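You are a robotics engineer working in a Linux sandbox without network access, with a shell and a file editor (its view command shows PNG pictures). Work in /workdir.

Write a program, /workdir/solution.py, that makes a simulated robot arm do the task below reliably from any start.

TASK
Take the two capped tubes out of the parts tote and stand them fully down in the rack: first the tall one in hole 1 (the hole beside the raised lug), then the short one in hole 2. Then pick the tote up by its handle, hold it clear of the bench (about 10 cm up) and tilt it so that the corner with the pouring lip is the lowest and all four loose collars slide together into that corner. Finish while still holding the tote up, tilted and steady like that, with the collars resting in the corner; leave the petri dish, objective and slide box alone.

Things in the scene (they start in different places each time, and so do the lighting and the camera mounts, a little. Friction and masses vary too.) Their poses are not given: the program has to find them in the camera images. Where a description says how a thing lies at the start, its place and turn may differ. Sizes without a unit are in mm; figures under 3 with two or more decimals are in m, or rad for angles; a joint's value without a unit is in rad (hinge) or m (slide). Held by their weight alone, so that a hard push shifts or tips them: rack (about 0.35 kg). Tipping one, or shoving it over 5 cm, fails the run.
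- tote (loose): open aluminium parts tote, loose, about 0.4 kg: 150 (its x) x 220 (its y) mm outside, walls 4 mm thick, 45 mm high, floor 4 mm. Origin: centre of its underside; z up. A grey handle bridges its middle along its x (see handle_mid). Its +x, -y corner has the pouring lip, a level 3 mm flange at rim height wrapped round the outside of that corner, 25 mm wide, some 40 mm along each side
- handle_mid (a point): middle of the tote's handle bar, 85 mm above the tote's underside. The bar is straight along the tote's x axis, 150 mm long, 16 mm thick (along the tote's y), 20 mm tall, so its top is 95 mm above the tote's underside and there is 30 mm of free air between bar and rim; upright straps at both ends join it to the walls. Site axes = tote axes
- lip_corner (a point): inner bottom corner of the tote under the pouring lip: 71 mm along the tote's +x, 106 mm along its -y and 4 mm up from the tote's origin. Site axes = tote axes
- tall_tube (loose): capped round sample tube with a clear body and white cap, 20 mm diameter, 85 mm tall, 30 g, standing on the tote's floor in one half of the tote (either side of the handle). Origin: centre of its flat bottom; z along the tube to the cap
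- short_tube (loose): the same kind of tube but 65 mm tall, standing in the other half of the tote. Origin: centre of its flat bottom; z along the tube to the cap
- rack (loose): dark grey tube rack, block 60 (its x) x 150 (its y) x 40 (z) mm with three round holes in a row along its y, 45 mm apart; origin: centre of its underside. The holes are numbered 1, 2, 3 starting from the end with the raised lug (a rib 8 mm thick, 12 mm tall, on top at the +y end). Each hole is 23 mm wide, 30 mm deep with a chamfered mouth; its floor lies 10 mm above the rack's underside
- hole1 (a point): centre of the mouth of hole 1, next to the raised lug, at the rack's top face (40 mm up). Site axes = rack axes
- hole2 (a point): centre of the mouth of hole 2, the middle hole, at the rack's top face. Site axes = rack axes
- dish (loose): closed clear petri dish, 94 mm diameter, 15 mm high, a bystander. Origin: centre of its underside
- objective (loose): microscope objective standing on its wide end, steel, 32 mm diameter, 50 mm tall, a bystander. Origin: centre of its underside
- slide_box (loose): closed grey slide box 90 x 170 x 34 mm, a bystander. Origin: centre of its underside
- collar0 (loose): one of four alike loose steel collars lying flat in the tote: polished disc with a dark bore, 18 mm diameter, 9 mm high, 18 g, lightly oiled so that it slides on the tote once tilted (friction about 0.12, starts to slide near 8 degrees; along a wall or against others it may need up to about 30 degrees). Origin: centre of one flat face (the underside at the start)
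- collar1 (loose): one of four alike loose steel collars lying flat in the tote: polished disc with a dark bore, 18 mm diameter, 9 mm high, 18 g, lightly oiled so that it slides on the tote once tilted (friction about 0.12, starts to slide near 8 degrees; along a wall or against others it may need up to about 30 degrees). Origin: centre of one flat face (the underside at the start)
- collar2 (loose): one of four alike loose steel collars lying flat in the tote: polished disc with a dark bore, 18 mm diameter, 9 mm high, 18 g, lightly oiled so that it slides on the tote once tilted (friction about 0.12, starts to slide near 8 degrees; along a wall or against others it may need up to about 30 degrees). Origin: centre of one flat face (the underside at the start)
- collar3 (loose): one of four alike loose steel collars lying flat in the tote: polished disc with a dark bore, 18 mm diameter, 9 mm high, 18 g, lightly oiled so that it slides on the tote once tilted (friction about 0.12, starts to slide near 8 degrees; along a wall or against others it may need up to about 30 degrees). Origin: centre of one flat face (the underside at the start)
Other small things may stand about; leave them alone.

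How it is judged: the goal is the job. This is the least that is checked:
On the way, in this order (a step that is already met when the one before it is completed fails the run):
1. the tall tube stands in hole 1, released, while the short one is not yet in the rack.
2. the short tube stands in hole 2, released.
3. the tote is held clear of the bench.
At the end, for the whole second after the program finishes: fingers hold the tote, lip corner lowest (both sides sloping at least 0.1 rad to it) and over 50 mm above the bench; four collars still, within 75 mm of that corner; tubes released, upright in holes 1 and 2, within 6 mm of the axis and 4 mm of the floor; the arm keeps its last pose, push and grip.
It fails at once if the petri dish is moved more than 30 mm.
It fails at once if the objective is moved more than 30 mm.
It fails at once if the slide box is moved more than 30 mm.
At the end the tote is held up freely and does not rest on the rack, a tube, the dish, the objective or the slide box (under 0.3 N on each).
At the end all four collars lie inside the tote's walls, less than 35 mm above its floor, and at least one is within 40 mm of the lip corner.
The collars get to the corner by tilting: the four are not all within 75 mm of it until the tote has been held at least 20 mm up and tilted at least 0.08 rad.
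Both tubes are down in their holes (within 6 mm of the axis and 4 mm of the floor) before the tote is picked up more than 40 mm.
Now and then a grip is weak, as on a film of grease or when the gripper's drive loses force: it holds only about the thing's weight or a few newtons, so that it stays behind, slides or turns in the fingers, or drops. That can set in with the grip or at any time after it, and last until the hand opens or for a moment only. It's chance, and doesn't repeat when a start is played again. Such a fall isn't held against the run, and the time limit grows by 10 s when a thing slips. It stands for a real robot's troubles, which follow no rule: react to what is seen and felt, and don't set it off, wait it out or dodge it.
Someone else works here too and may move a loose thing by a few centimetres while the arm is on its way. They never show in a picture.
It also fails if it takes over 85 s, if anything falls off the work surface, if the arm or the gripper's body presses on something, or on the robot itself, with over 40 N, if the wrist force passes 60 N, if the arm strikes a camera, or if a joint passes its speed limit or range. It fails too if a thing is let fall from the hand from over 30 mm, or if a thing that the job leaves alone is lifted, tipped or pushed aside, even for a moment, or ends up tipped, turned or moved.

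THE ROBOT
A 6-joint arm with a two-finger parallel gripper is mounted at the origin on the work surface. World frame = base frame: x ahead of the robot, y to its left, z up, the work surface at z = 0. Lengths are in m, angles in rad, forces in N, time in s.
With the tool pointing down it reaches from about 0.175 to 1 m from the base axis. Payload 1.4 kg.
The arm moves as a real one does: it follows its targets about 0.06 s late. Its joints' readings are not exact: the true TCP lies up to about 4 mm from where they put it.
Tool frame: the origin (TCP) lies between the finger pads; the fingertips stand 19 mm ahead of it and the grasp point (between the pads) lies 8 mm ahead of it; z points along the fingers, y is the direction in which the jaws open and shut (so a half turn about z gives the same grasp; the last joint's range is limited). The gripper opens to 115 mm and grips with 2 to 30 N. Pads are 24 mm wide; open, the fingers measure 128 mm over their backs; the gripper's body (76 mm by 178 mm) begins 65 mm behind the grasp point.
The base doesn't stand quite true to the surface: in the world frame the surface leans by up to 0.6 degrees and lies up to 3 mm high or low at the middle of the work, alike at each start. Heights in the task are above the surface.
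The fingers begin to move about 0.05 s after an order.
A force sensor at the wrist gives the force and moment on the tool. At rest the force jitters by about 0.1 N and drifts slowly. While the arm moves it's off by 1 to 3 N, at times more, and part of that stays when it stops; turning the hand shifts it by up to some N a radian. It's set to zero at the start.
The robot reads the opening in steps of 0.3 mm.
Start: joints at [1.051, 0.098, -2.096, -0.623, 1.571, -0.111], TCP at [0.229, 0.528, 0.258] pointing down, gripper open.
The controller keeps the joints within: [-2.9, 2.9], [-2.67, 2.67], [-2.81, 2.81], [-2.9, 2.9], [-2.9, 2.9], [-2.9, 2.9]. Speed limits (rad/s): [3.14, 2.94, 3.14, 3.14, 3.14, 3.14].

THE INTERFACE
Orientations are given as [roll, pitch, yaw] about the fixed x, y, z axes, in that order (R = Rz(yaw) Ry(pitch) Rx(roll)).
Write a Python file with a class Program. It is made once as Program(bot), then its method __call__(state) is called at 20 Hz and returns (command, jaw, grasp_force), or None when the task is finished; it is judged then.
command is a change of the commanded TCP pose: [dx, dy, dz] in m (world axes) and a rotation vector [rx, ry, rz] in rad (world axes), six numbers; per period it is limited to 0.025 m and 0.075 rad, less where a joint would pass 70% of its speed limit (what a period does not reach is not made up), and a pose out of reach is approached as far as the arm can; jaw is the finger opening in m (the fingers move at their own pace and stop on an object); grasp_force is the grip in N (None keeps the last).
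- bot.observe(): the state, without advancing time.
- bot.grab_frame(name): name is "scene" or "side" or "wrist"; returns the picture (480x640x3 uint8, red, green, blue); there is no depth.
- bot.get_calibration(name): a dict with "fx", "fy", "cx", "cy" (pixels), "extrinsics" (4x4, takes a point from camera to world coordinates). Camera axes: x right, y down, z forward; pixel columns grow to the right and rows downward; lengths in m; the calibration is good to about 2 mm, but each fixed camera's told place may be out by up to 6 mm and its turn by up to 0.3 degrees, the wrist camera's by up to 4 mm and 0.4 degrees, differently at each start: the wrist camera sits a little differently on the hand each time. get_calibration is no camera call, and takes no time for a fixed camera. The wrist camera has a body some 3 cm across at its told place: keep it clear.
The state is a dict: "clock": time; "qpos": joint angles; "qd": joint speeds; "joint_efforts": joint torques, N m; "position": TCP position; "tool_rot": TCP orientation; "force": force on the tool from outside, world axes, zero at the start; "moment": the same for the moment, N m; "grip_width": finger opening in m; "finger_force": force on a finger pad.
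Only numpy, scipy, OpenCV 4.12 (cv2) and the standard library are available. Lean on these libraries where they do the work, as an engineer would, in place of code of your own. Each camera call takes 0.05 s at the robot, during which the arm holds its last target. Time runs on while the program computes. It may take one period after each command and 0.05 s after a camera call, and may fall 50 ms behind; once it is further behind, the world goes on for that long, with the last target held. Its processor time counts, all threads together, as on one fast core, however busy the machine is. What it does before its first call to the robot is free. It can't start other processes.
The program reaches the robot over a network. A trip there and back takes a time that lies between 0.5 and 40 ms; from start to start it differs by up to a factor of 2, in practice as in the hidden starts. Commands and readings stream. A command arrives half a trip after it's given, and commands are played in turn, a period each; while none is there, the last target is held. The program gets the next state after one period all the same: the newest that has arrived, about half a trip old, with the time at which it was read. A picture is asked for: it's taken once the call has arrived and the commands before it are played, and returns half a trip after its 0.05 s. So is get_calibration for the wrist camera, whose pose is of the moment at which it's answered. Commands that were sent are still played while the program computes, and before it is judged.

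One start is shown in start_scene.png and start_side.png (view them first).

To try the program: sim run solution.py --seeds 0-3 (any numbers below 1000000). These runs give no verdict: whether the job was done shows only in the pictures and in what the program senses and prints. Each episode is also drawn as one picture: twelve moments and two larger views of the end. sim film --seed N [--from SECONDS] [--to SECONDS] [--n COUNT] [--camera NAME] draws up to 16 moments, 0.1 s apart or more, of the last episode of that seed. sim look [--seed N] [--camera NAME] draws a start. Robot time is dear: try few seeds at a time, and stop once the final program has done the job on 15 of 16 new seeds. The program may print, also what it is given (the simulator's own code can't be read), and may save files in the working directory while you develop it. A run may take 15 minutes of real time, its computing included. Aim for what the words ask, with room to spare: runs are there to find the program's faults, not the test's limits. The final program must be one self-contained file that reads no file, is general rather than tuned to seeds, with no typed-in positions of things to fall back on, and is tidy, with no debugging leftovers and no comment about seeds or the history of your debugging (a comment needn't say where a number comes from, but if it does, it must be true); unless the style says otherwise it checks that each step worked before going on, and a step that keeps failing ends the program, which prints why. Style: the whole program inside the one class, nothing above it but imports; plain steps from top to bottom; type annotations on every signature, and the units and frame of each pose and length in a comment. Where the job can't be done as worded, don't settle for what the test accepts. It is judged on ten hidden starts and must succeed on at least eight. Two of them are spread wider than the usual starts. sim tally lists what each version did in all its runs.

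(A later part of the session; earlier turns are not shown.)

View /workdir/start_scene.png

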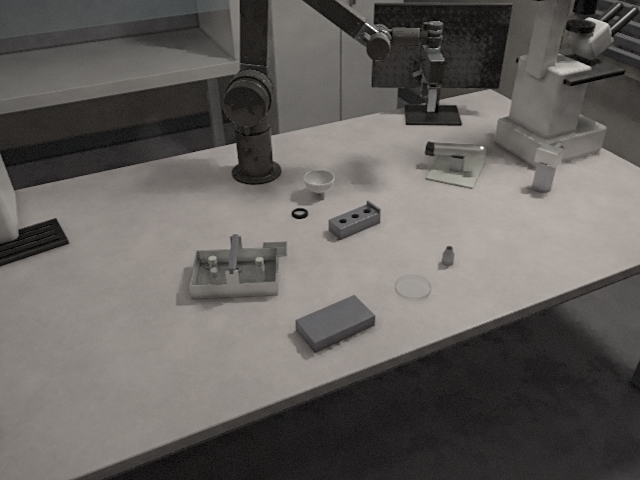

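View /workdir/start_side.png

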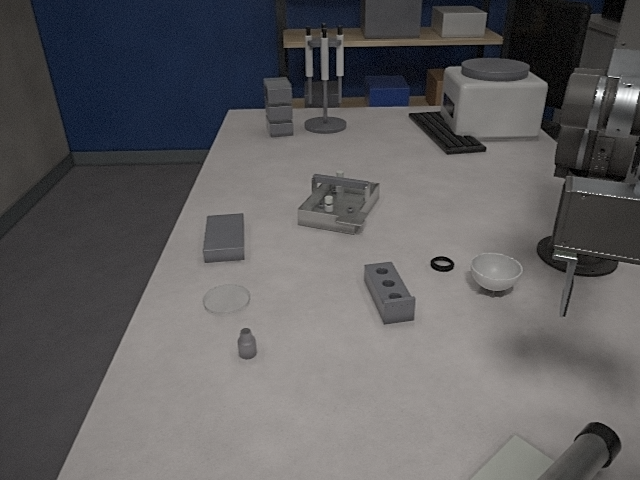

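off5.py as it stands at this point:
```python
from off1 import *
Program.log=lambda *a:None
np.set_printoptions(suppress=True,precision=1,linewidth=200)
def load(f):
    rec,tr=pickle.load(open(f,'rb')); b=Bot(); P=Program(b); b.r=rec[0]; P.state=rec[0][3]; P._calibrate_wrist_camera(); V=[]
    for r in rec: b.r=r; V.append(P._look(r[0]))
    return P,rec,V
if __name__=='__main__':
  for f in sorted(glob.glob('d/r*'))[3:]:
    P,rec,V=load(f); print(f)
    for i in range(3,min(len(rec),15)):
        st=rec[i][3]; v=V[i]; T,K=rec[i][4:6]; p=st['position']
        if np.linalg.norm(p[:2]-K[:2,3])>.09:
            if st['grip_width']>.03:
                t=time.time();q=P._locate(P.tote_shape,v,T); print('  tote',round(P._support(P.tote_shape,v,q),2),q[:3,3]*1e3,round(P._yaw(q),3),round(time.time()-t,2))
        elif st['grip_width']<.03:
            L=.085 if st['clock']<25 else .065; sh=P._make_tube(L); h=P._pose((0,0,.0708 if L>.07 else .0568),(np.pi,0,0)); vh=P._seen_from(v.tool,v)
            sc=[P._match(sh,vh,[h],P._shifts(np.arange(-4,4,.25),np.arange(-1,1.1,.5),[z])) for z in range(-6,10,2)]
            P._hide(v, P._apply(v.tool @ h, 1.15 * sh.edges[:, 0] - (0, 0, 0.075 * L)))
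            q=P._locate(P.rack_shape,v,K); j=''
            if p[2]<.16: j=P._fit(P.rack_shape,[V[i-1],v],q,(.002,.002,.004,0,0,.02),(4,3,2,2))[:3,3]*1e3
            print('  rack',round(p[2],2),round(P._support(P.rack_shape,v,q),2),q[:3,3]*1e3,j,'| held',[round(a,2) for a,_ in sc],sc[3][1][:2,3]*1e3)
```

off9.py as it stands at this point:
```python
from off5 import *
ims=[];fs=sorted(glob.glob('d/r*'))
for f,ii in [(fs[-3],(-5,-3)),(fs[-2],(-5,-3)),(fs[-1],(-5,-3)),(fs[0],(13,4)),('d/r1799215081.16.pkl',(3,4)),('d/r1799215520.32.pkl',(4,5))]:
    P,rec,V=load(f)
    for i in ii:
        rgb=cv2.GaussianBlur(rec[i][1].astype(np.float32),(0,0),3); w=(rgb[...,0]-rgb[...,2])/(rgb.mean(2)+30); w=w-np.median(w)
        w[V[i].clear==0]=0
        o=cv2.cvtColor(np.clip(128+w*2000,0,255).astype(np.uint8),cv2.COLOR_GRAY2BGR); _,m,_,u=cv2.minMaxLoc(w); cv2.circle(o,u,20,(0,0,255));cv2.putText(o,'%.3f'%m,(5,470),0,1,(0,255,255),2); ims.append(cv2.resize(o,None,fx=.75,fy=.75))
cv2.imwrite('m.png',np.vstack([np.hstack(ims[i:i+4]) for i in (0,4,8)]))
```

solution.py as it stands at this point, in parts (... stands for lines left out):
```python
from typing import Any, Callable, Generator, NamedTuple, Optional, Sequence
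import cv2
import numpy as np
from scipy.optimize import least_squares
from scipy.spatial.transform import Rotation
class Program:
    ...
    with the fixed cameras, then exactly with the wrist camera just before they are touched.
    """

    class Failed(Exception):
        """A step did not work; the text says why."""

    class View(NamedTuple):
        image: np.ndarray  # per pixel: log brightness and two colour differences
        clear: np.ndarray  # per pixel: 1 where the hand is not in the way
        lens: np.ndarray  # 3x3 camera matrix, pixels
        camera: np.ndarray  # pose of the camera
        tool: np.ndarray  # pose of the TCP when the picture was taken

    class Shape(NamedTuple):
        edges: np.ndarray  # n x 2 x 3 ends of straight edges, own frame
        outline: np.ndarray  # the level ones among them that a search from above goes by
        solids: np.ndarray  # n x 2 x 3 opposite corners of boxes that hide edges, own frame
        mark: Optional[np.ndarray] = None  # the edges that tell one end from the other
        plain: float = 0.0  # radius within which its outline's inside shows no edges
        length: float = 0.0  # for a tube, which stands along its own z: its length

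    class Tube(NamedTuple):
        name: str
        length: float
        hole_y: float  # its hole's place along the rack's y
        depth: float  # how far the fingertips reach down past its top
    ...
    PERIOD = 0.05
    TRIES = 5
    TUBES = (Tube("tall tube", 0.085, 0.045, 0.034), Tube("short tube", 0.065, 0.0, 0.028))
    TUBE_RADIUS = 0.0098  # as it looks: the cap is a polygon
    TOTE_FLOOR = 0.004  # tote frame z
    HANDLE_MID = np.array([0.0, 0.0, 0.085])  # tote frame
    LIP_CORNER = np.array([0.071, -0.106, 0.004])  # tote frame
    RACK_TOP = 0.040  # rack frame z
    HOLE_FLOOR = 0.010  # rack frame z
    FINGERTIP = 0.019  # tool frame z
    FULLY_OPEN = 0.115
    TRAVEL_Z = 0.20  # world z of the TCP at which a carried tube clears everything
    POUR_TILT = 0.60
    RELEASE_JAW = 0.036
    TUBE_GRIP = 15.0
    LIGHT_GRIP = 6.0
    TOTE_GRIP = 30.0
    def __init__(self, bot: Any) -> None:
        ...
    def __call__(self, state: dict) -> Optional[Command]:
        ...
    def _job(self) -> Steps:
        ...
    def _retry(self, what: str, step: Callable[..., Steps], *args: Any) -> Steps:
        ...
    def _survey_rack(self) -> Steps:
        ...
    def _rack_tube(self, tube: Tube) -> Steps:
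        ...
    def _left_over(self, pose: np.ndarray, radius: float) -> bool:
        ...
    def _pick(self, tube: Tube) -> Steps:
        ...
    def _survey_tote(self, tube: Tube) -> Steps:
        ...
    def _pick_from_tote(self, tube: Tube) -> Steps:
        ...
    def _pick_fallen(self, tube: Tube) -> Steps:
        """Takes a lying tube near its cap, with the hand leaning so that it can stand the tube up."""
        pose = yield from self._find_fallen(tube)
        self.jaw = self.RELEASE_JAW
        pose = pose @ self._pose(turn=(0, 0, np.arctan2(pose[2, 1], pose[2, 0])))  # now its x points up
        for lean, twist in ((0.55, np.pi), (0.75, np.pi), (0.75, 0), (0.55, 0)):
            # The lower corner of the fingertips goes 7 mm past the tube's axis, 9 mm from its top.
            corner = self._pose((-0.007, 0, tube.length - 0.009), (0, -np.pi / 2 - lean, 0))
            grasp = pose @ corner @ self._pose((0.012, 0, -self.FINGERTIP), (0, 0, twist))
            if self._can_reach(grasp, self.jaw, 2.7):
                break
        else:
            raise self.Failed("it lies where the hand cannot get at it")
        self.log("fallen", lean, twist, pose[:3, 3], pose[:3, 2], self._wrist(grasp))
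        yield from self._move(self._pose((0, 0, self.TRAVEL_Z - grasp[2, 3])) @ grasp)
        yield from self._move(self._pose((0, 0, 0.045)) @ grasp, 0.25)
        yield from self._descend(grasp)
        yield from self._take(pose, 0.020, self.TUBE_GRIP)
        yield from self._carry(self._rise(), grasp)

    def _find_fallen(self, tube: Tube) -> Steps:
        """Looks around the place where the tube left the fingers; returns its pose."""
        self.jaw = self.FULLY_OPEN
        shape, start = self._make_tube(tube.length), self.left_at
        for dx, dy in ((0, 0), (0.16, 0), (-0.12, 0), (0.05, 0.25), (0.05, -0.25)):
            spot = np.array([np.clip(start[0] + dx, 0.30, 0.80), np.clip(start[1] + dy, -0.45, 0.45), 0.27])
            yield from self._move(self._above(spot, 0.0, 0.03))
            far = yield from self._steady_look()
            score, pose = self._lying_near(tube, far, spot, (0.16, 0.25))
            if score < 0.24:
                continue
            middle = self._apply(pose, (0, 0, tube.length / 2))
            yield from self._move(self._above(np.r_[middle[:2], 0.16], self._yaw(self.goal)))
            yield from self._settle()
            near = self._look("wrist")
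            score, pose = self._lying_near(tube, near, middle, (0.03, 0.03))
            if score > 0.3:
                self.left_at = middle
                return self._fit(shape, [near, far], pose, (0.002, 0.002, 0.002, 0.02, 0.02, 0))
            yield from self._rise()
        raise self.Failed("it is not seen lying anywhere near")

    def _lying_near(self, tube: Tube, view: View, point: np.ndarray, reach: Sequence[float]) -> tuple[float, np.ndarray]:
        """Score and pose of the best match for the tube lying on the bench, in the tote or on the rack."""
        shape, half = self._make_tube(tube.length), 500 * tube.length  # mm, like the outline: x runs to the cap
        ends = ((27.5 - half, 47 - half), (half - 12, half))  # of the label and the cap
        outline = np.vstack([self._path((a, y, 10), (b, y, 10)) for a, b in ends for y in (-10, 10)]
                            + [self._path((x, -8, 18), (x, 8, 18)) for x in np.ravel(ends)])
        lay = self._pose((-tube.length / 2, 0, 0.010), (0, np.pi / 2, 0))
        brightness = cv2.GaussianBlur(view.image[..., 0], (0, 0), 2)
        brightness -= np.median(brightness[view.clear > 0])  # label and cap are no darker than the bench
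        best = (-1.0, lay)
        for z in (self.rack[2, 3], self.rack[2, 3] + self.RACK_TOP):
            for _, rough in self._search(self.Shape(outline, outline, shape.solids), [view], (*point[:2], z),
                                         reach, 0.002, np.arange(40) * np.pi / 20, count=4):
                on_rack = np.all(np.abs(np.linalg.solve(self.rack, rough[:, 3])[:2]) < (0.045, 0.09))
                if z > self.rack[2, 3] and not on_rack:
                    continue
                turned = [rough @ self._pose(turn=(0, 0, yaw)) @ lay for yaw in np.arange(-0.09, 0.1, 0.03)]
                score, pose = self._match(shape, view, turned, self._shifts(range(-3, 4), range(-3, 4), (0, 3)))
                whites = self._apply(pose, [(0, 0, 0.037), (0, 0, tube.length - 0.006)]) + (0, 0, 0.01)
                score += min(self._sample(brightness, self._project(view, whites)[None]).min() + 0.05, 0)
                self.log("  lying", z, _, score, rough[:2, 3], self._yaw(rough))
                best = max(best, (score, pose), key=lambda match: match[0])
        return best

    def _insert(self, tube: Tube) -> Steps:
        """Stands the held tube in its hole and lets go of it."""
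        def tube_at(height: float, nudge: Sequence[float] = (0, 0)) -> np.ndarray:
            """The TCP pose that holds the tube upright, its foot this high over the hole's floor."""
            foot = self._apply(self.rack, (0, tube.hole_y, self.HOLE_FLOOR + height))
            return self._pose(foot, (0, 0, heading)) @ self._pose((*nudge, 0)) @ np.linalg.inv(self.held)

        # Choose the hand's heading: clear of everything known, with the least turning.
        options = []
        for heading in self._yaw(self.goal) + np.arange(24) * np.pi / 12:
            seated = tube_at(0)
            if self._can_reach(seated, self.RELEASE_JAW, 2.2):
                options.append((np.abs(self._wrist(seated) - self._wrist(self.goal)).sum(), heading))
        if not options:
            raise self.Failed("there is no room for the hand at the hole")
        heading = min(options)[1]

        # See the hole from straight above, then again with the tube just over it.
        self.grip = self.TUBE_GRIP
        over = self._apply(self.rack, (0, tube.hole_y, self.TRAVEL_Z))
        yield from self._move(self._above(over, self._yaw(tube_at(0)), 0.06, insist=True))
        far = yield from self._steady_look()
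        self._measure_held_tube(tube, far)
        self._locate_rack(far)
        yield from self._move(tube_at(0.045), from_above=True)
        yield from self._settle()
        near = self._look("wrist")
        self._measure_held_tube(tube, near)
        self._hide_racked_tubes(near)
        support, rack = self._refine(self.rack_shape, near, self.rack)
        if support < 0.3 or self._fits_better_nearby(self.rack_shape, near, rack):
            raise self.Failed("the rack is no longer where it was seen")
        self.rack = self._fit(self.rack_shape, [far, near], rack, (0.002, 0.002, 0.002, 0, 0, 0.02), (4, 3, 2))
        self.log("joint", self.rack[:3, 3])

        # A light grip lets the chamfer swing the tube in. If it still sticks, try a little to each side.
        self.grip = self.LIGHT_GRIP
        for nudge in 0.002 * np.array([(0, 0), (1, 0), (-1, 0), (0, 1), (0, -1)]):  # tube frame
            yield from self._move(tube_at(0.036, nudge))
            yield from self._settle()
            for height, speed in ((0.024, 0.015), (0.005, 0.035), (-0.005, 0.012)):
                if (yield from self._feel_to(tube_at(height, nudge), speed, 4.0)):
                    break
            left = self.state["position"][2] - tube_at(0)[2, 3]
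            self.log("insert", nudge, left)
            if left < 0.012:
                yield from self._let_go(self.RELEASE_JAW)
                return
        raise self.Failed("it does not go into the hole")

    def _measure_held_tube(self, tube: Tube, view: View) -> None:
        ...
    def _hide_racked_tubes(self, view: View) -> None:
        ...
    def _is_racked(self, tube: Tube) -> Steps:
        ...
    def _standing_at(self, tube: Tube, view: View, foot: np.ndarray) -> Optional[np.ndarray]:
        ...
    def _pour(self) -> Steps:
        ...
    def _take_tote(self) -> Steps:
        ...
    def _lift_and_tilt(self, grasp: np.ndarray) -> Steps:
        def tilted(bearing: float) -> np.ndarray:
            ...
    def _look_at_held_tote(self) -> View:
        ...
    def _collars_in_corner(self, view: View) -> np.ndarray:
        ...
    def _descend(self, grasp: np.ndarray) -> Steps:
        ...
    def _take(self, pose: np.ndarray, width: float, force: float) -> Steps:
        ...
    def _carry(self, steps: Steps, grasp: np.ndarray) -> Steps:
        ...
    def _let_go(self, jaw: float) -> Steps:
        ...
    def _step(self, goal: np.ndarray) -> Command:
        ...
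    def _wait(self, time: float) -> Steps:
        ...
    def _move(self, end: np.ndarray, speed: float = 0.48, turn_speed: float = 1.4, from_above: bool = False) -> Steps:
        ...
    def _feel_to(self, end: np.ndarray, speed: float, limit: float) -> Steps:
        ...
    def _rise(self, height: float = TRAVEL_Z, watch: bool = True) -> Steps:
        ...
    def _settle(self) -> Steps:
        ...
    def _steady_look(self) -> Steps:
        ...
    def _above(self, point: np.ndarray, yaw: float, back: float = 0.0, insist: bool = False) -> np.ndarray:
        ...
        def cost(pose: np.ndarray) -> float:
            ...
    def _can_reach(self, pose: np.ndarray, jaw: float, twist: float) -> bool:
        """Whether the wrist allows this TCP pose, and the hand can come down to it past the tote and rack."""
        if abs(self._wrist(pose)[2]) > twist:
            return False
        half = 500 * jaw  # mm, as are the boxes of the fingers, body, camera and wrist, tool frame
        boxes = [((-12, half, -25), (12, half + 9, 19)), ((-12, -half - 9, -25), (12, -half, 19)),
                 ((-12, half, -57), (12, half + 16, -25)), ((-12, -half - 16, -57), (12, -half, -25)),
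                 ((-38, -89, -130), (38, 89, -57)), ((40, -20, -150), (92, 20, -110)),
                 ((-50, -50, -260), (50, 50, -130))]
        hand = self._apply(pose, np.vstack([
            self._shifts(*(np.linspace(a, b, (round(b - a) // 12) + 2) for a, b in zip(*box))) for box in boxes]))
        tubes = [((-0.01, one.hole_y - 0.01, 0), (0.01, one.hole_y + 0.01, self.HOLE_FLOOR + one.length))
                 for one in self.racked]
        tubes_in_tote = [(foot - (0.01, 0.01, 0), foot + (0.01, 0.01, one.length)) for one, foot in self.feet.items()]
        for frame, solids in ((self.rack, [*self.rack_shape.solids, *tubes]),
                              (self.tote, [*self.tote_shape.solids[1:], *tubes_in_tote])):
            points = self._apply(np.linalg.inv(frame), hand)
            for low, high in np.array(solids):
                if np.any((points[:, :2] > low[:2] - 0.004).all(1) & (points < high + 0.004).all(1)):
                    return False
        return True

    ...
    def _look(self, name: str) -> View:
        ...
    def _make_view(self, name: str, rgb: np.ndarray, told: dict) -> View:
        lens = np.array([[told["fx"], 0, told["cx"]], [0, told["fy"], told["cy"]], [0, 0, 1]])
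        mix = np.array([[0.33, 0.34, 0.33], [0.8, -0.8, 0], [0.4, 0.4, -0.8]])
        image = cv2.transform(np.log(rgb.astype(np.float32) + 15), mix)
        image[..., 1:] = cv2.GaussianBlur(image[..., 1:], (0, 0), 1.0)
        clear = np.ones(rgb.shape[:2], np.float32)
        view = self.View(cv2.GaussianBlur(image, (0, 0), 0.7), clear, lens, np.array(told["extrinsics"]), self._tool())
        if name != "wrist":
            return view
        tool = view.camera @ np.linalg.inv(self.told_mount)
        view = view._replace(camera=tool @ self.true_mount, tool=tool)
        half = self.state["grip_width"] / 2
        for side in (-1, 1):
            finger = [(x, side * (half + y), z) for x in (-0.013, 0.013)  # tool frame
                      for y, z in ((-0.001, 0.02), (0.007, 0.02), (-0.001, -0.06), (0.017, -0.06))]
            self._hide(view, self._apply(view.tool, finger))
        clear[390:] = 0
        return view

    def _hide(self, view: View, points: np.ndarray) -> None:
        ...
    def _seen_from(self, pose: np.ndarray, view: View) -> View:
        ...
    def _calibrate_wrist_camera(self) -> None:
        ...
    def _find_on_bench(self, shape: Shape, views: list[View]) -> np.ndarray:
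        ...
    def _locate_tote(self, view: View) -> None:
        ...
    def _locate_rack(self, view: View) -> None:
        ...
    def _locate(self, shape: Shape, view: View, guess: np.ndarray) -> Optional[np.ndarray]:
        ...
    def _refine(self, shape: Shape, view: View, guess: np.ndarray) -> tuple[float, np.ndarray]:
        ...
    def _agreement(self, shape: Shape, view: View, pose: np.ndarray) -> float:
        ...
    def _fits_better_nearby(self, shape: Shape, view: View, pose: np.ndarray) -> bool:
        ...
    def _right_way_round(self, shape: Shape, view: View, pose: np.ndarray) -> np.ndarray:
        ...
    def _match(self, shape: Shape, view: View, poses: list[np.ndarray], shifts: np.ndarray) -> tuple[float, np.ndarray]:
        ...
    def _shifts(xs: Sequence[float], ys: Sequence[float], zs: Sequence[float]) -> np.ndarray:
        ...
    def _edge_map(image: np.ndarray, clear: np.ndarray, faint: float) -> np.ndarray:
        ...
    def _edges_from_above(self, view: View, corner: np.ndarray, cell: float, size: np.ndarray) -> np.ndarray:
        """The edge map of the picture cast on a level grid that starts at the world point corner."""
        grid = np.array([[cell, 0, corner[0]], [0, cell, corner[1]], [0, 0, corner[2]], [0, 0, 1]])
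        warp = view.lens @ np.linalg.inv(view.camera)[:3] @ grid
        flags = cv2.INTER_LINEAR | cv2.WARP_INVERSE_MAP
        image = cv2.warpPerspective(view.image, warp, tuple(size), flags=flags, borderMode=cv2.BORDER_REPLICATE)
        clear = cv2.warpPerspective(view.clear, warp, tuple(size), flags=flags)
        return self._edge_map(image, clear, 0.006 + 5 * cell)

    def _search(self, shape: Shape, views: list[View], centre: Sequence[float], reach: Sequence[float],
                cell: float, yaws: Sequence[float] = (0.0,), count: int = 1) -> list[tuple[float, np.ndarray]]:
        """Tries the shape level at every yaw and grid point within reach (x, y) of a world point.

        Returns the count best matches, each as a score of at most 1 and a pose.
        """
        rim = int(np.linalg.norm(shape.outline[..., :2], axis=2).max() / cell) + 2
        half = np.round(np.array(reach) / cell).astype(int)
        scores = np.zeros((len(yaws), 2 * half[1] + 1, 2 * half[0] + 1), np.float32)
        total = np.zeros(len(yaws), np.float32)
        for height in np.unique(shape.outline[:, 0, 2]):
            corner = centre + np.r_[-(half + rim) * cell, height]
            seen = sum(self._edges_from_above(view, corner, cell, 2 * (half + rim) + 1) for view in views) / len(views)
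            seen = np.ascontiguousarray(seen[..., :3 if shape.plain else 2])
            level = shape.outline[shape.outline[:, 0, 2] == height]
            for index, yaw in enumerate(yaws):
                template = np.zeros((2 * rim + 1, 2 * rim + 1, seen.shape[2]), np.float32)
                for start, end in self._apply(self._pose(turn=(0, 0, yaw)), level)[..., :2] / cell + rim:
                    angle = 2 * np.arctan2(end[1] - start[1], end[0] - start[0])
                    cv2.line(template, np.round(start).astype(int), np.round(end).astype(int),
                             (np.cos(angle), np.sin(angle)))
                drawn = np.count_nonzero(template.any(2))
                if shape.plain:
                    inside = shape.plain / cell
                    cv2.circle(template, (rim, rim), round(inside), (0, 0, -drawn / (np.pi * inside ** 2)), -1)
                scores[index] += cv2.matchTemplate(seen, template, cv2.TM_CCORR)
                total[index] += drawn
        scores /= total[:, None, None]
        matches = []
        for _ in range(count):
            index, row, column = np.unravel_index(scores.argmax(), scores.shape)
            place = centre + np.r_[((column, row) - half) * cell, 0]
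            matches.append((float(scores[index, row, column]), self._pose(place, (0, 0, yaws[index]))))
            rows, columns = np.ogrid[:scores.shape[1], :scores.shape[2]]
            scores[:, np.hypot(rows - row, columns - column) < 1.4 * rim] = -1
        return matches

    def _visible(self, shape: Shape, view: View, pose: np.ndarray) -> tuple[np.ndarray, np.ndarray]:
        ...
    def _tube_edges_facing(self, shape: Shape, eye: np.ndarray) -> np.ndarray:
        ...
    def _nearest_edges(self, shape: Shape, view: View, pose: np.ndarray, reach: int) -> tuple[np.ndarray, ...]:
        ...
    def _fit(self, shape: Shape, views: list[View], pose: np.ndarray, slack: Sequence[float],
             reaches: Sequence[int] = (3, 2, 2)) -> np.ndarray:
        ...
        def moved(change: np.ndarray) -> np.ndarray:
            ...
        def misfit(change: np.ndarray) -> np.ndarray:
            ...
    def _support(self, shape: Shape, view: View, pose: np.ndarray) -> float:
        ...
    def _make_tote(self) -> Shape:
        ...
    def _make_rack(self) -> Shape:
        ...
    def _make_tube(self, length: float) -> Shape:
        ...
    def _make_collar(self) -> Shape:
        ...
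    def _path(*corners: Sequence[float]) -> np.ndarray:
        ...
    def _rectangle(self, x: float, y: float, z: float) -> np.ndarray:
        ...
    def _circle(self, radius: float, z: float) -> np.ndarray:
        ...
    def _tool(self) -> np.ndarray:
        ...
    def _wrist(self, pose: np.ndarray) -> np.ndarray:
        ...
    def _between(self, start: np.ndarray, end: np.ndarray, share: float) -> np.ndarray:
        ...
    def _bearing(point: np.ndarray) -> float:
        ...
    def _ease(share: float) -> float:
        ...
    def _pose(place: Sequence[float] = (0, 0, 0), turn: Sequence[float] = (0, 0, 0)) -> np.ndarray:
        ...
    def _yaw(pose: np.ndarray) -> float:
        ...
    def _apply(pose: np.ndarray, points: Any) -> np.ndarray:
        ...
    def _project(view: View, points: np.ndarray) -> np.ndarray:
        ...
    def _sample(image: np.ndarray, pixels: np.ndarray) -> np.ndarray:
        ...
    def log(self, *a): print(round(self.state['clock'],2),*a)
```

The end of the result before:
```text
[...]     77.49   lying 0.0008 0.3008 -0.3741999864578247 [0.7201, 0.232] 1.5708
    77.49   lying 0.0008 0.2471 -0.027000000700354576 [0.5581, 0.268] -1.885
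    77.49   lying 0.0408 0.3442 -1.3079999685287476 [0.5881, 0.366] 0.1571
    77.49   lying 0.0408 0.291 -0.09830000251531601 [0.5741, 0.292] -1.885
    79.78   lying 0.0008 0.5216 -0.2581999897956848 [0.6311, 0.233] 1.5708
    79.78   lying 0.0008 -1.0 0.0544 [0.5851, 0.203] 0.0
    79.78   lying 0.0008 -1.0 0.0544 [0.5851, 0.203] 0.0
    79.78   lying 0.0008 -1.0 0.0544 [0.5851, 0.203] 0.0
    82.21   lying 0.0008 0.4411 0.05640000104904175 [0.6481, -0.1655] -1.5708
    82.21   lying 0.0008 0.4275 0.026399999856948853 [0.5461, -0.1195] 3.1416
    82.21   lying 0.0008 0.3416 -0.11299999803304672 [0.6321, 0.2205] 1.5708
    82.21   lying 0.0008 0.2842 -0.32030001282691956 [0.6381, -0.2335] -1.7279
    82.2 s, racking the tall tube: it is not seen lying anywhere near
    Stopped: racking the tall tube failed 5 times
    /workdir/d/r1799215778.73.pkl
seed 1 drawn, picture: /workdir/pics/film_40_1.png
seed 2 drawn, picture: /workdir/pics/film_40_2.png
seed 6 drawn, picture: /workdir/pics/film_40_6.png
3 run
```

```bash
cd /workdir; python3 - <<'E'
s=open('solution.py').read()
def cut(a,b,new):
    global s
    i=s.index(a);j=s.index(b,i); s=s[:i]+new+s[j:]
s=s.replace('''        length: float = 0.0  # for a tube''','''        white: Sequence[float] = ()  # places along its own x that are brighter than the bench
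        length: float = 0.0  # for a tube''')
s=s.replace('''        clear = np.ones(rgb.shape[:2], np.float32)
''','''        image[..., 0] -= np.median(image[:280:4, ::4, 0])
        clear = np.ones(rgb.shape[:2], np.float32)
''').replace("# per pixel: log brightness and","# per pixel: log brightness over the usual one, and")
s=s.replace('''        return self._edge_map(image, clear, 0.006 + 5 * cell)''','''        bright = np.clip(cv2.GaussianBlur(image[..., 0], (0, 0), 1.0), -0.6, 0.2) * clear
        return np.dstack([self._edge_map(image, clear, 0.006 + 5 * cell), bright])''').replace('''"""The edge map of the picture cast on''','''"""Edge map and brightness of the picture cast on''')
s=s.replace("seen[..., :3 if shape.plain else 2])","seen[..., [0, 1] + [2] * bool(shape.plain) + [3] * bool(shape.white)])")
s=s.replace('''                scores[index] += cv2.matchTemplate''','''                for x in np.array(shape.white) / cell:
                    template[round(rim + x * np.sin(yaw)), round(rim + x * np.cos(yaw)), 2] = 0.4 * drawn
                scores[index] += cv2.matchTemplate''')
cut("    def _lying_near(","    def _insert(",'''    def _lying_near(self, tube: Tube, view: View, point: np.ndarray, reach: Sequence[float]) -> tuple[float, np.ndarray]:
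        """Score and pose of the best match for the tube lying on the bench, in the tote or on the rack."""
        shape, half = self._make_tube(tube.length), 500 * tube.length  # mm, like the outline: x runs to the cap
        ends = np.array([(27.5 - half, 47 - half), (half - 12, half)])  # of the label and the cap
        outline = np.vstack([self._path((a, y, 14), (b, y, 14)) for a, b in ends for y in (-10, 10)]
                            + [self._path((x, -8, 14), (x, 8, 14)) for x in ends.ravel()])
        lying = self.Shape(outline, outline, shape.solids, white=tuple(ends.mean(1) / 1000))
        lay = self._pose((-tube.length / 2, 0, 0.010), (0, np.pi / 2, 0))  # the tube's pose in that frame
        yaws, best = np.arange(40) * np.pi / 20, (-1.0, lay)
        for centre, span in (((*point[:2], self.rack[2, 3]), reach),
                             (self._apply(self.rack, (0, 0, self.RACK_TOP)), (0.08, 0.08))):
            for _, rough in self._search(lying, [view], centre, span, 0.002, yaws, count=2):
                on_rack = np.all(np.abs(np.linalg.solve(self.rack, rough[:, 3])[:2]) < (0.04, 0.085))
                if on_rack != (centre[2] > self.rack[2, 3]):
                    continue
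                turned = [rough @ self._pose(turn=(0, 0, yaw)) @ lay for yaw in np.arange(-0.15, 0.16, 0.03)]
                score, pose = self._match(shape, view, turned, self._shifts(range(-4, 5), range(-4, 5), (0, 3)))
                whites = self._apply(pose, [(0, 0, 0.037), (0, 0, tube.length - 0.006)]) + (0, 0, 0.008)
                score += min(self._sample(view.image, self._project(view, whites)[None])[..., 0].min() + 0.1, 0)
                best = max(best, (score, pose), key=lambda match: match[0])
        self.log("lying", best[0], best[1][:3, 3], best[1][:3, 2])
        return best

''')
open('solution.py','w').write(s)
E
cat > off9.py <<'E'
from off5 import *
np.set_printoptions(precision=3)
for f,tr in (('d/r1799215779.89.pkl',(.350,.228)),('d/r1799215737.14.pkl',(.724,.131)),('d/r1799215778.73.pkl',(.612,.232))):
    P,rec,V=load(f); P.rack=rec[-1][5]; P.tote=rec[-1][4]; print(f)
    for i in range(8,16):
        p=rec[i][3]['position']; 
        if rec[i][3]['grip_width']<.1: continue
        t=time.time();s,q=P._lying_near(P.TUBES[0],V[i],p+(0.03,0,0)*np.array(p[2]>.2),(.16,.25) if p[2]>.2 else (.03,.03)); m=P._apply(q,(0,0,.0425))
        print(p,round(s,2),m,round(np.arctan2(q[1,2],q[0,2]),2),'OK' if np.linalg.norm(m[:2]-tr)<.008 else '', P._project(V[i],np.r_[tr,.02]).round(),round(time.time()-t,2))
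        if np.linalg.norm(m[:2]-tr)<.008: pose=q
    pose = pose @ P._pose(turn=(0, 0, np.arctan2(pose[2, 1], pose[2, 0])))
    for lean, twist in ((0.55, np.pi), (0.75, np.pi), (0.75, 0), (0.55, 0)):
        g = pose @ P._pose((-0.007, 0, .085 - 0.009), (0, -np.pi / 2 - lean, 0)) @ P._pose((0.012, 0, -P.FINGERTIP), (0, 0, twist))
        print(g[:3,3],g[:3,2],g[:3,0],P._wrist(g),P._can_reach(g,.036,2.7), P._apply(g,[(12e-3,0,.019),(-12e-3,0,.019)])[:,2])
E
python3 off9.py
```

```text
d/r1799215779.89.pkl
[0.332 0.257 0.271] 0.35 [0.353 0.229 0.05 ] 1.66 OK [346. 180.] 0.46
[0.492 0.257 0.271] 0.19 [0.355 0.25  0.053] 1.82  [343. 330.] 0.47
[0.27  0.257 0.27 ] 0.43 [0.353 0.229 0.05 ] 1.63 OK [347. 112.] 0.45
[0.354 0.229 0.162] 0.28 [0.354 0.228 0.05 ] 1.64 OK [317. 233.] 0.26
[0.382 0.451 0.27 ] 0.27 [0.351 0.229 0.05 ] 1.57 OK [540. 229.] 0.51
[0.382 0.007 0.271] 0.34 [0.353 0.228 0.05 ] 1.64 OK [ 92. 231.] 0.49
[0.349 0.281 0.053] [ 0.035 -0.522 -0.853] [ 0.057 -0.851  0.523] [ 0.27  -0.485 -2.106] False [0.043 0.031]
[0.349 0.283 0.049] [ 0.046 -0.68  -0.732] [ 0.049 -0.73   0.682] [ 0.4   -0.653 -2.179] False [0.043 0.027]
[0.349 0.283 0.049] [ 0.046 -0.68  -0.732] [-0.049  0.73  -0.682] [ 0.4   -0.653  0.962] False [0.027 0.043]
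[0.349 0.281 0.053] [ 0.035 -0.522 -0.853] [-0.057  0.851 -0.523] [ 0.27  -0.485  1.035] False [0.031 0.043]
d/r1799215737.14.pkl
[0.581 0.16  0.271] 0.43 [0.725 0.13  0.014] -2.51 OK [353.  40.] 0.46
[0.725 0.131 0.161] 0.4 [0.725 0.13  0.014] -2.45 OK [319. 231.] 0.22
[0.695 0.131 0.271] 0.39 [0.724 0.13  0.014] -2.48 OK [320. 169.] 0.46
[0.725 0.13  0.161] 0.41 [0.725 0.13  0.014] -2.45 OK [318. 231.] 0.22
[0.695 0.13  0.271] 0.41 [0.724 0.13  0.014] -2.45 OK [319. 170.] 0.45
[0.725 0.13  0.161] 0.39 [0.725 0.13  0.014] -2.45 OK [318. 231.] 0.22
[0.695 0.13  0.27 ] 0.41 [0.724 0.13  0.014] -2.48 OK [319. 169.] 0.47
[0.682 0.097 0.017] [ 0.411  0.323 -0.853] [0.671 0.526 0.523] [-0.464  0.307  0.544] False [ 0.007 -0.006]
[0.681 0.096 0.012] [ 0.536  0.421 -0.732] [0.576 0.452 0.682] [-0.649  0.406  0.48 ] False [ 0.007 -0.01 ]
[0.681 0.096 0.012] [ 0.536  0.421 -0.732] [-0.576 -0.452 -0.682] [-0.649  0.406 -2.661] False [-0.01   0.007]
[0.682 0.097 0.017] [ 0.411  0.323 -0.853] [-0.671 -0.526 -0.523] [-0.464  0.307 -2.597] False [-0.006  0.007]
d/r1799215778.73.pkl
[0.586 0.24  0.271] 0.41 [0.616 0.233 0.011] 1.45 OK [328. 170.] 0.48
[0.746 0.241 0.27 ] 0.17 [0.563 0.243 0.051] -1.76  [329. 323.] 0.45
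[0.467 0.241 0.271] 0.39 [0.615 0.233 0.014] 1.47 OK [330.  32.] 0.43
[0.616 0.234 0.162] 0.21 [0.616 0.246 0.011] -1.61  [324. 231.] 0.21
[0.636 0.451 0.27 ] 0.35 [0.614 0.234 0.011] 1.47 OK [544. 220.] 0.45
[0.616 0.235 0.161] 0.23 [0.616 0.246 0.011] -1.61  [325. 232.] 0.21
[ 0.636 -0.009  0.271] 0.31 [ 0.534 -0.085  0.011] 3.11  [ 74. 223.] 0.47
[0.586 0.241 0.271] 0.4 [0.616 0.233 0.011] 1.51 OK [330. 170.] 0.45
[0.62  0.287 0.014] [-0.031 -0.522 -0.853] [-0.051 -0.851  0.523] [ 0.234 -0.502 -2.031] False [ 0.004 -0.009]
[0.62  0.288 0.009] [-0.041 -0.68  -0.732] [-0.044 -0.73   0.682] [ 0.349 -0.678 -2.097] False [ 0.004 -0.013]
[0.62  0.288 0.009] [-0.041 -0.68  -0.732] [ 0.044  0.73  -0.682] [ 0.349 -0.678  1.045] False [-0.013  0.004]
[0.62  0.287 0.014] [-0.031 -0.522 -0.853] [ 0.051  0.851 -0.523] [ 0.234 -0.502  1.111] False [-0.009  0.004]
```

```bash
cd /workdir; python3 - <<'E'
s=open('solution.py').read()
s=s.replace("((0.55, np.pi), (0.75, np.pi), (0.75, 0), (0.55, 0))","((0.55, 0), (0.75, 0), (0.75, np.pi), (0.55, np.pi))").replace("self._pose((0.012, 0, -self.FINGERTIP), (0, 0, twist))","self._pose((-0.012, 0, -self.FINGERTIP), (0, 0, twist))")
s=s.replace("(points < high + 0.004).all(1)","(points < high + (0.004, 0.004, 0.001)).all(1)")
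s=s.replace('''        self.jaw = self.RELEASE_JAW
        pose = pose @''','''        self.jaw = 0.032
        pose = pose @''')
s=s.replace('''            score, pose = self._lying_near(tube, near, middle, (0.03, 0.03))
            if score > 0.3:
''','''            turned = [pose @ self._pose(turn=pose[2, :3] * yaw) for yaw in np.arange(-0.09, 0.1, 0.03)]
            score, pose = self._match(shape, near, turned, self._shifts(range(-5, 6), range(-5, 6), (-2, 0, 2)))
            self.log("near", score)
            if score > 0.22:
''').replace("score, pose = self._lying_near(tube, far, spot, (0.16, 0.25))\n            if score < 0.24:","score, pose = self._lying_near(tube, far, spot)\n            if score < 0.26:")
s=s.replace("view: View, point: np.ndarray, reach: Sequence[float]) -> tuple[float, np.ndarray]:\n        \"\"\"Score and pose of the best match for","view: View, point: np.ndarray) -> tuple[float, np.ndarray]:\n        \"\"\"Score and pose of the best match for").replace("self.rack[2, 3]), reach),","self.rack[2, 3]), (0.16, 0.25)),")
open('solution.py','w').write(s)
t=open('off9.py').read()
t=t.replace(",(.16,.25) if p[2]>.2 else (.03,.03)); m=","""); 
        if p[2]<.2:
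            turned = [pose @ P._pose(turn=pose[2, :3] * yaw) for yaw in np.arange(-0.09, 0.1, 0.03)]; sh=P._make_tube(.085)
            s, q = P._match(sh, V[i], turned, P._shifts(range(-5, 6), range(-5, 6), (-2, 0, 2))); q=P._fit(sh,[V[i],V[i-1]],q,(0.002, 0.002, 0.002, 0.02, 0.02, 0)); print(q[:3,2])
        m=""").replace("((0.55, np.pi), (0.75, np.pi), (0.75, 0), (0.55, 0))","((0.55, 0), (0.75, 0), (0.75, np.pi), (0.55, np.pi))").replace("((0.012, 0, -P","((-0.012, 0, -P").replace(".036,2.7",".032,2.7")
open('off9.py','w').write(t)
E
python3 off9.py
```

```text
d/r1799215779.89.pkl
[0.332 0.257 0.271] 0.35 [0.353 0.229 0.05 ] 1.66 OK [346. 180.] 0.46
[0.492 0.257 0.271] 0.19 [0.355 0.25  0.053] 1.82  [343. 330.] 0.51
[0.27  0.257 0.27 ] 0.43 [0.353 0.229 0.05 ] 1.63 OK [347. 112.] 0.46
[-0.06   0.998  0.033]
[0.354 0.229 0.162] 0.29 [0.353 0.228 0.049] 1.63 OK [317. 233.] 0.59
[0.382 0.451 0.27 ] 0.27 [0.351 0.229 0.05 ] 1.57 OK [540. 229.] 0.51
[0.382 0.007 0.271] 0.34 [0.353 0.228 0.05 ] 1.64 OK [ 92. 231.] 0.51
[0.35  0.261 0.066] [ 0.035 -0.522 -0.853] [-0.057  0.851 -0.523] [ 0.248 -0.496  1.081] True [0.043 0.056]
[0.35  0.266 0.065] [ 0.046 -0.68  -0.732] [-0.049  0.73  -0.682] [ 0.375 -0.666  1.004] True [0.043 0.06 ]
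[0.35  0.266 0.065] [ 0.046 -0.68  -0.732] [ 0.049 -0.73   0.682] [ 0.375 -0.666 -2.137] True [0.06  0.043]
[0.35  0.261 0.066] [ 0.035 -0.522 -0.853] [ 0.057 -0.851  0.523] [ 0.248 -0.496 -2.06 ] True [0.056 0.043]
d/r1799215737.14.pkl
[0.581 0.16  0.271] 0.43 [0.725 0.13  0.014] -2.51 OK [353.  40.] 0.49
[-0.764 -0.645  0.01 ]
[0.725 0.131 0.161] 0.41 [0.725 0.13  0.012] -2.44 OK [319. 231.] 0.58
[0.695 0.131 0.271] 0.39 [0.724 0.13  0.014] -2.48 OK [320. 169.] 0.5
[-0.76  -0.648  0.048]
[0.725 0.13  0.161] 0.42 [0.724 0.129 0.009] -2.44 OK [318. 231.] 0.53
[0.695 0.13  0.271] 0.41 [0.724 0.13  0.014] -2.45 OK [319. 170.] 0.47
[-0.761 -0.647  0.053]
[0.725 0.13  0.161] 0.4 [0.724 0.129 0.008] -2.44 OK [318. 231.] 0.53
[0.695 0.13  0.27 ] 0.41 [0.724 0.13  0.014] -2.48 OK [319. 169.] 0.49
[0.698 0.109 0.029] [ 0.411  0.323 -0.853] [-0.671 -0.526 -0.523] [-0.468  0.3   -2.613] True [0.007 0.019]
[0.695 0.107 0.029] [ 0.536  0.421 -0.732] [-0.576 -0.452 -0.682] [-0.654  0.398 -2.674] False [0.007 0.023]
[0.695 0.107 0.029] [ 0.536  0.421 -0.732] [0.576 0.452 0.682] [-0.654  0.398  0.468] True [0.023 0.007]
[0.698 0.109 0.029] [ 0.411  0.323 -0.853] [0.671 0.526 0.523] [-0.468  0.3    0.529] True [0.019 0.007]
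d/r1799215778.73.pkl
[0.586 0.24  0.271] 0.41 [0.616 0.233 0.011] 1.45 OK [328. 170.] 0.48
[0.746 0.241 0.27 ] 0.17 [0.563 0.243 0.051] -1.76  [329. 323.] 0.47
[0.467 0.241 0.271] 0.39 [0.615 0.233 0.014] 1.47 OK [330.  32.] 0.45
[0.07  0.995 0.067]
[0.616 0.234 0.162] 0.37 [0.616 0.234 0.012] 1.5 OK [324. 231.] 0.52
[0.636 0.451 0.27 ] 0.35 [0.614 0.234 0.011] 1.47 OK [544. 220.] 0.46
[0.07  0.997 0.036]
[0.616 0.235 0.161] 0.39 [0.615 0.234 0.011] 1.5 OK [325. 232.] 0.5
[ 0.636 -0.009  0.271] 0.31 [ 0.534 -0.085  0.011] 3.11  [ 74. 223.] 0.49
[0.586 0.241 0.271] 0.4 [0.616 0.233 0.011] 1.51 OK [330. 170.] 0.5
[0.618 0.266 0.026] [-0.031 -0.522 -0.853] [ 0.051  0.851 -0.523] [ 0.219 -0.509  1.142] True [0.004 0.016]
[0.619 0.271 0.026] [-0.041 -0.68  -0.732] [ 0.044  0.73  -0.682] [ 0.331 -0.686  1.074] False [0.004 0.02 ]
[0.619 0.271 0.026] [-0.041 -0.68  -0.732] [-0.044 -0.73   0.682] [ 0.331 -0.686 -2.068] False [0.02  0.004]
[0.618 0.266 0.026] [-0.031 -0.522 -0.853] [-0.051 -0.851  0.523] [ 0.219 -0.509 -2.   ] True [0.016 0.004]
```

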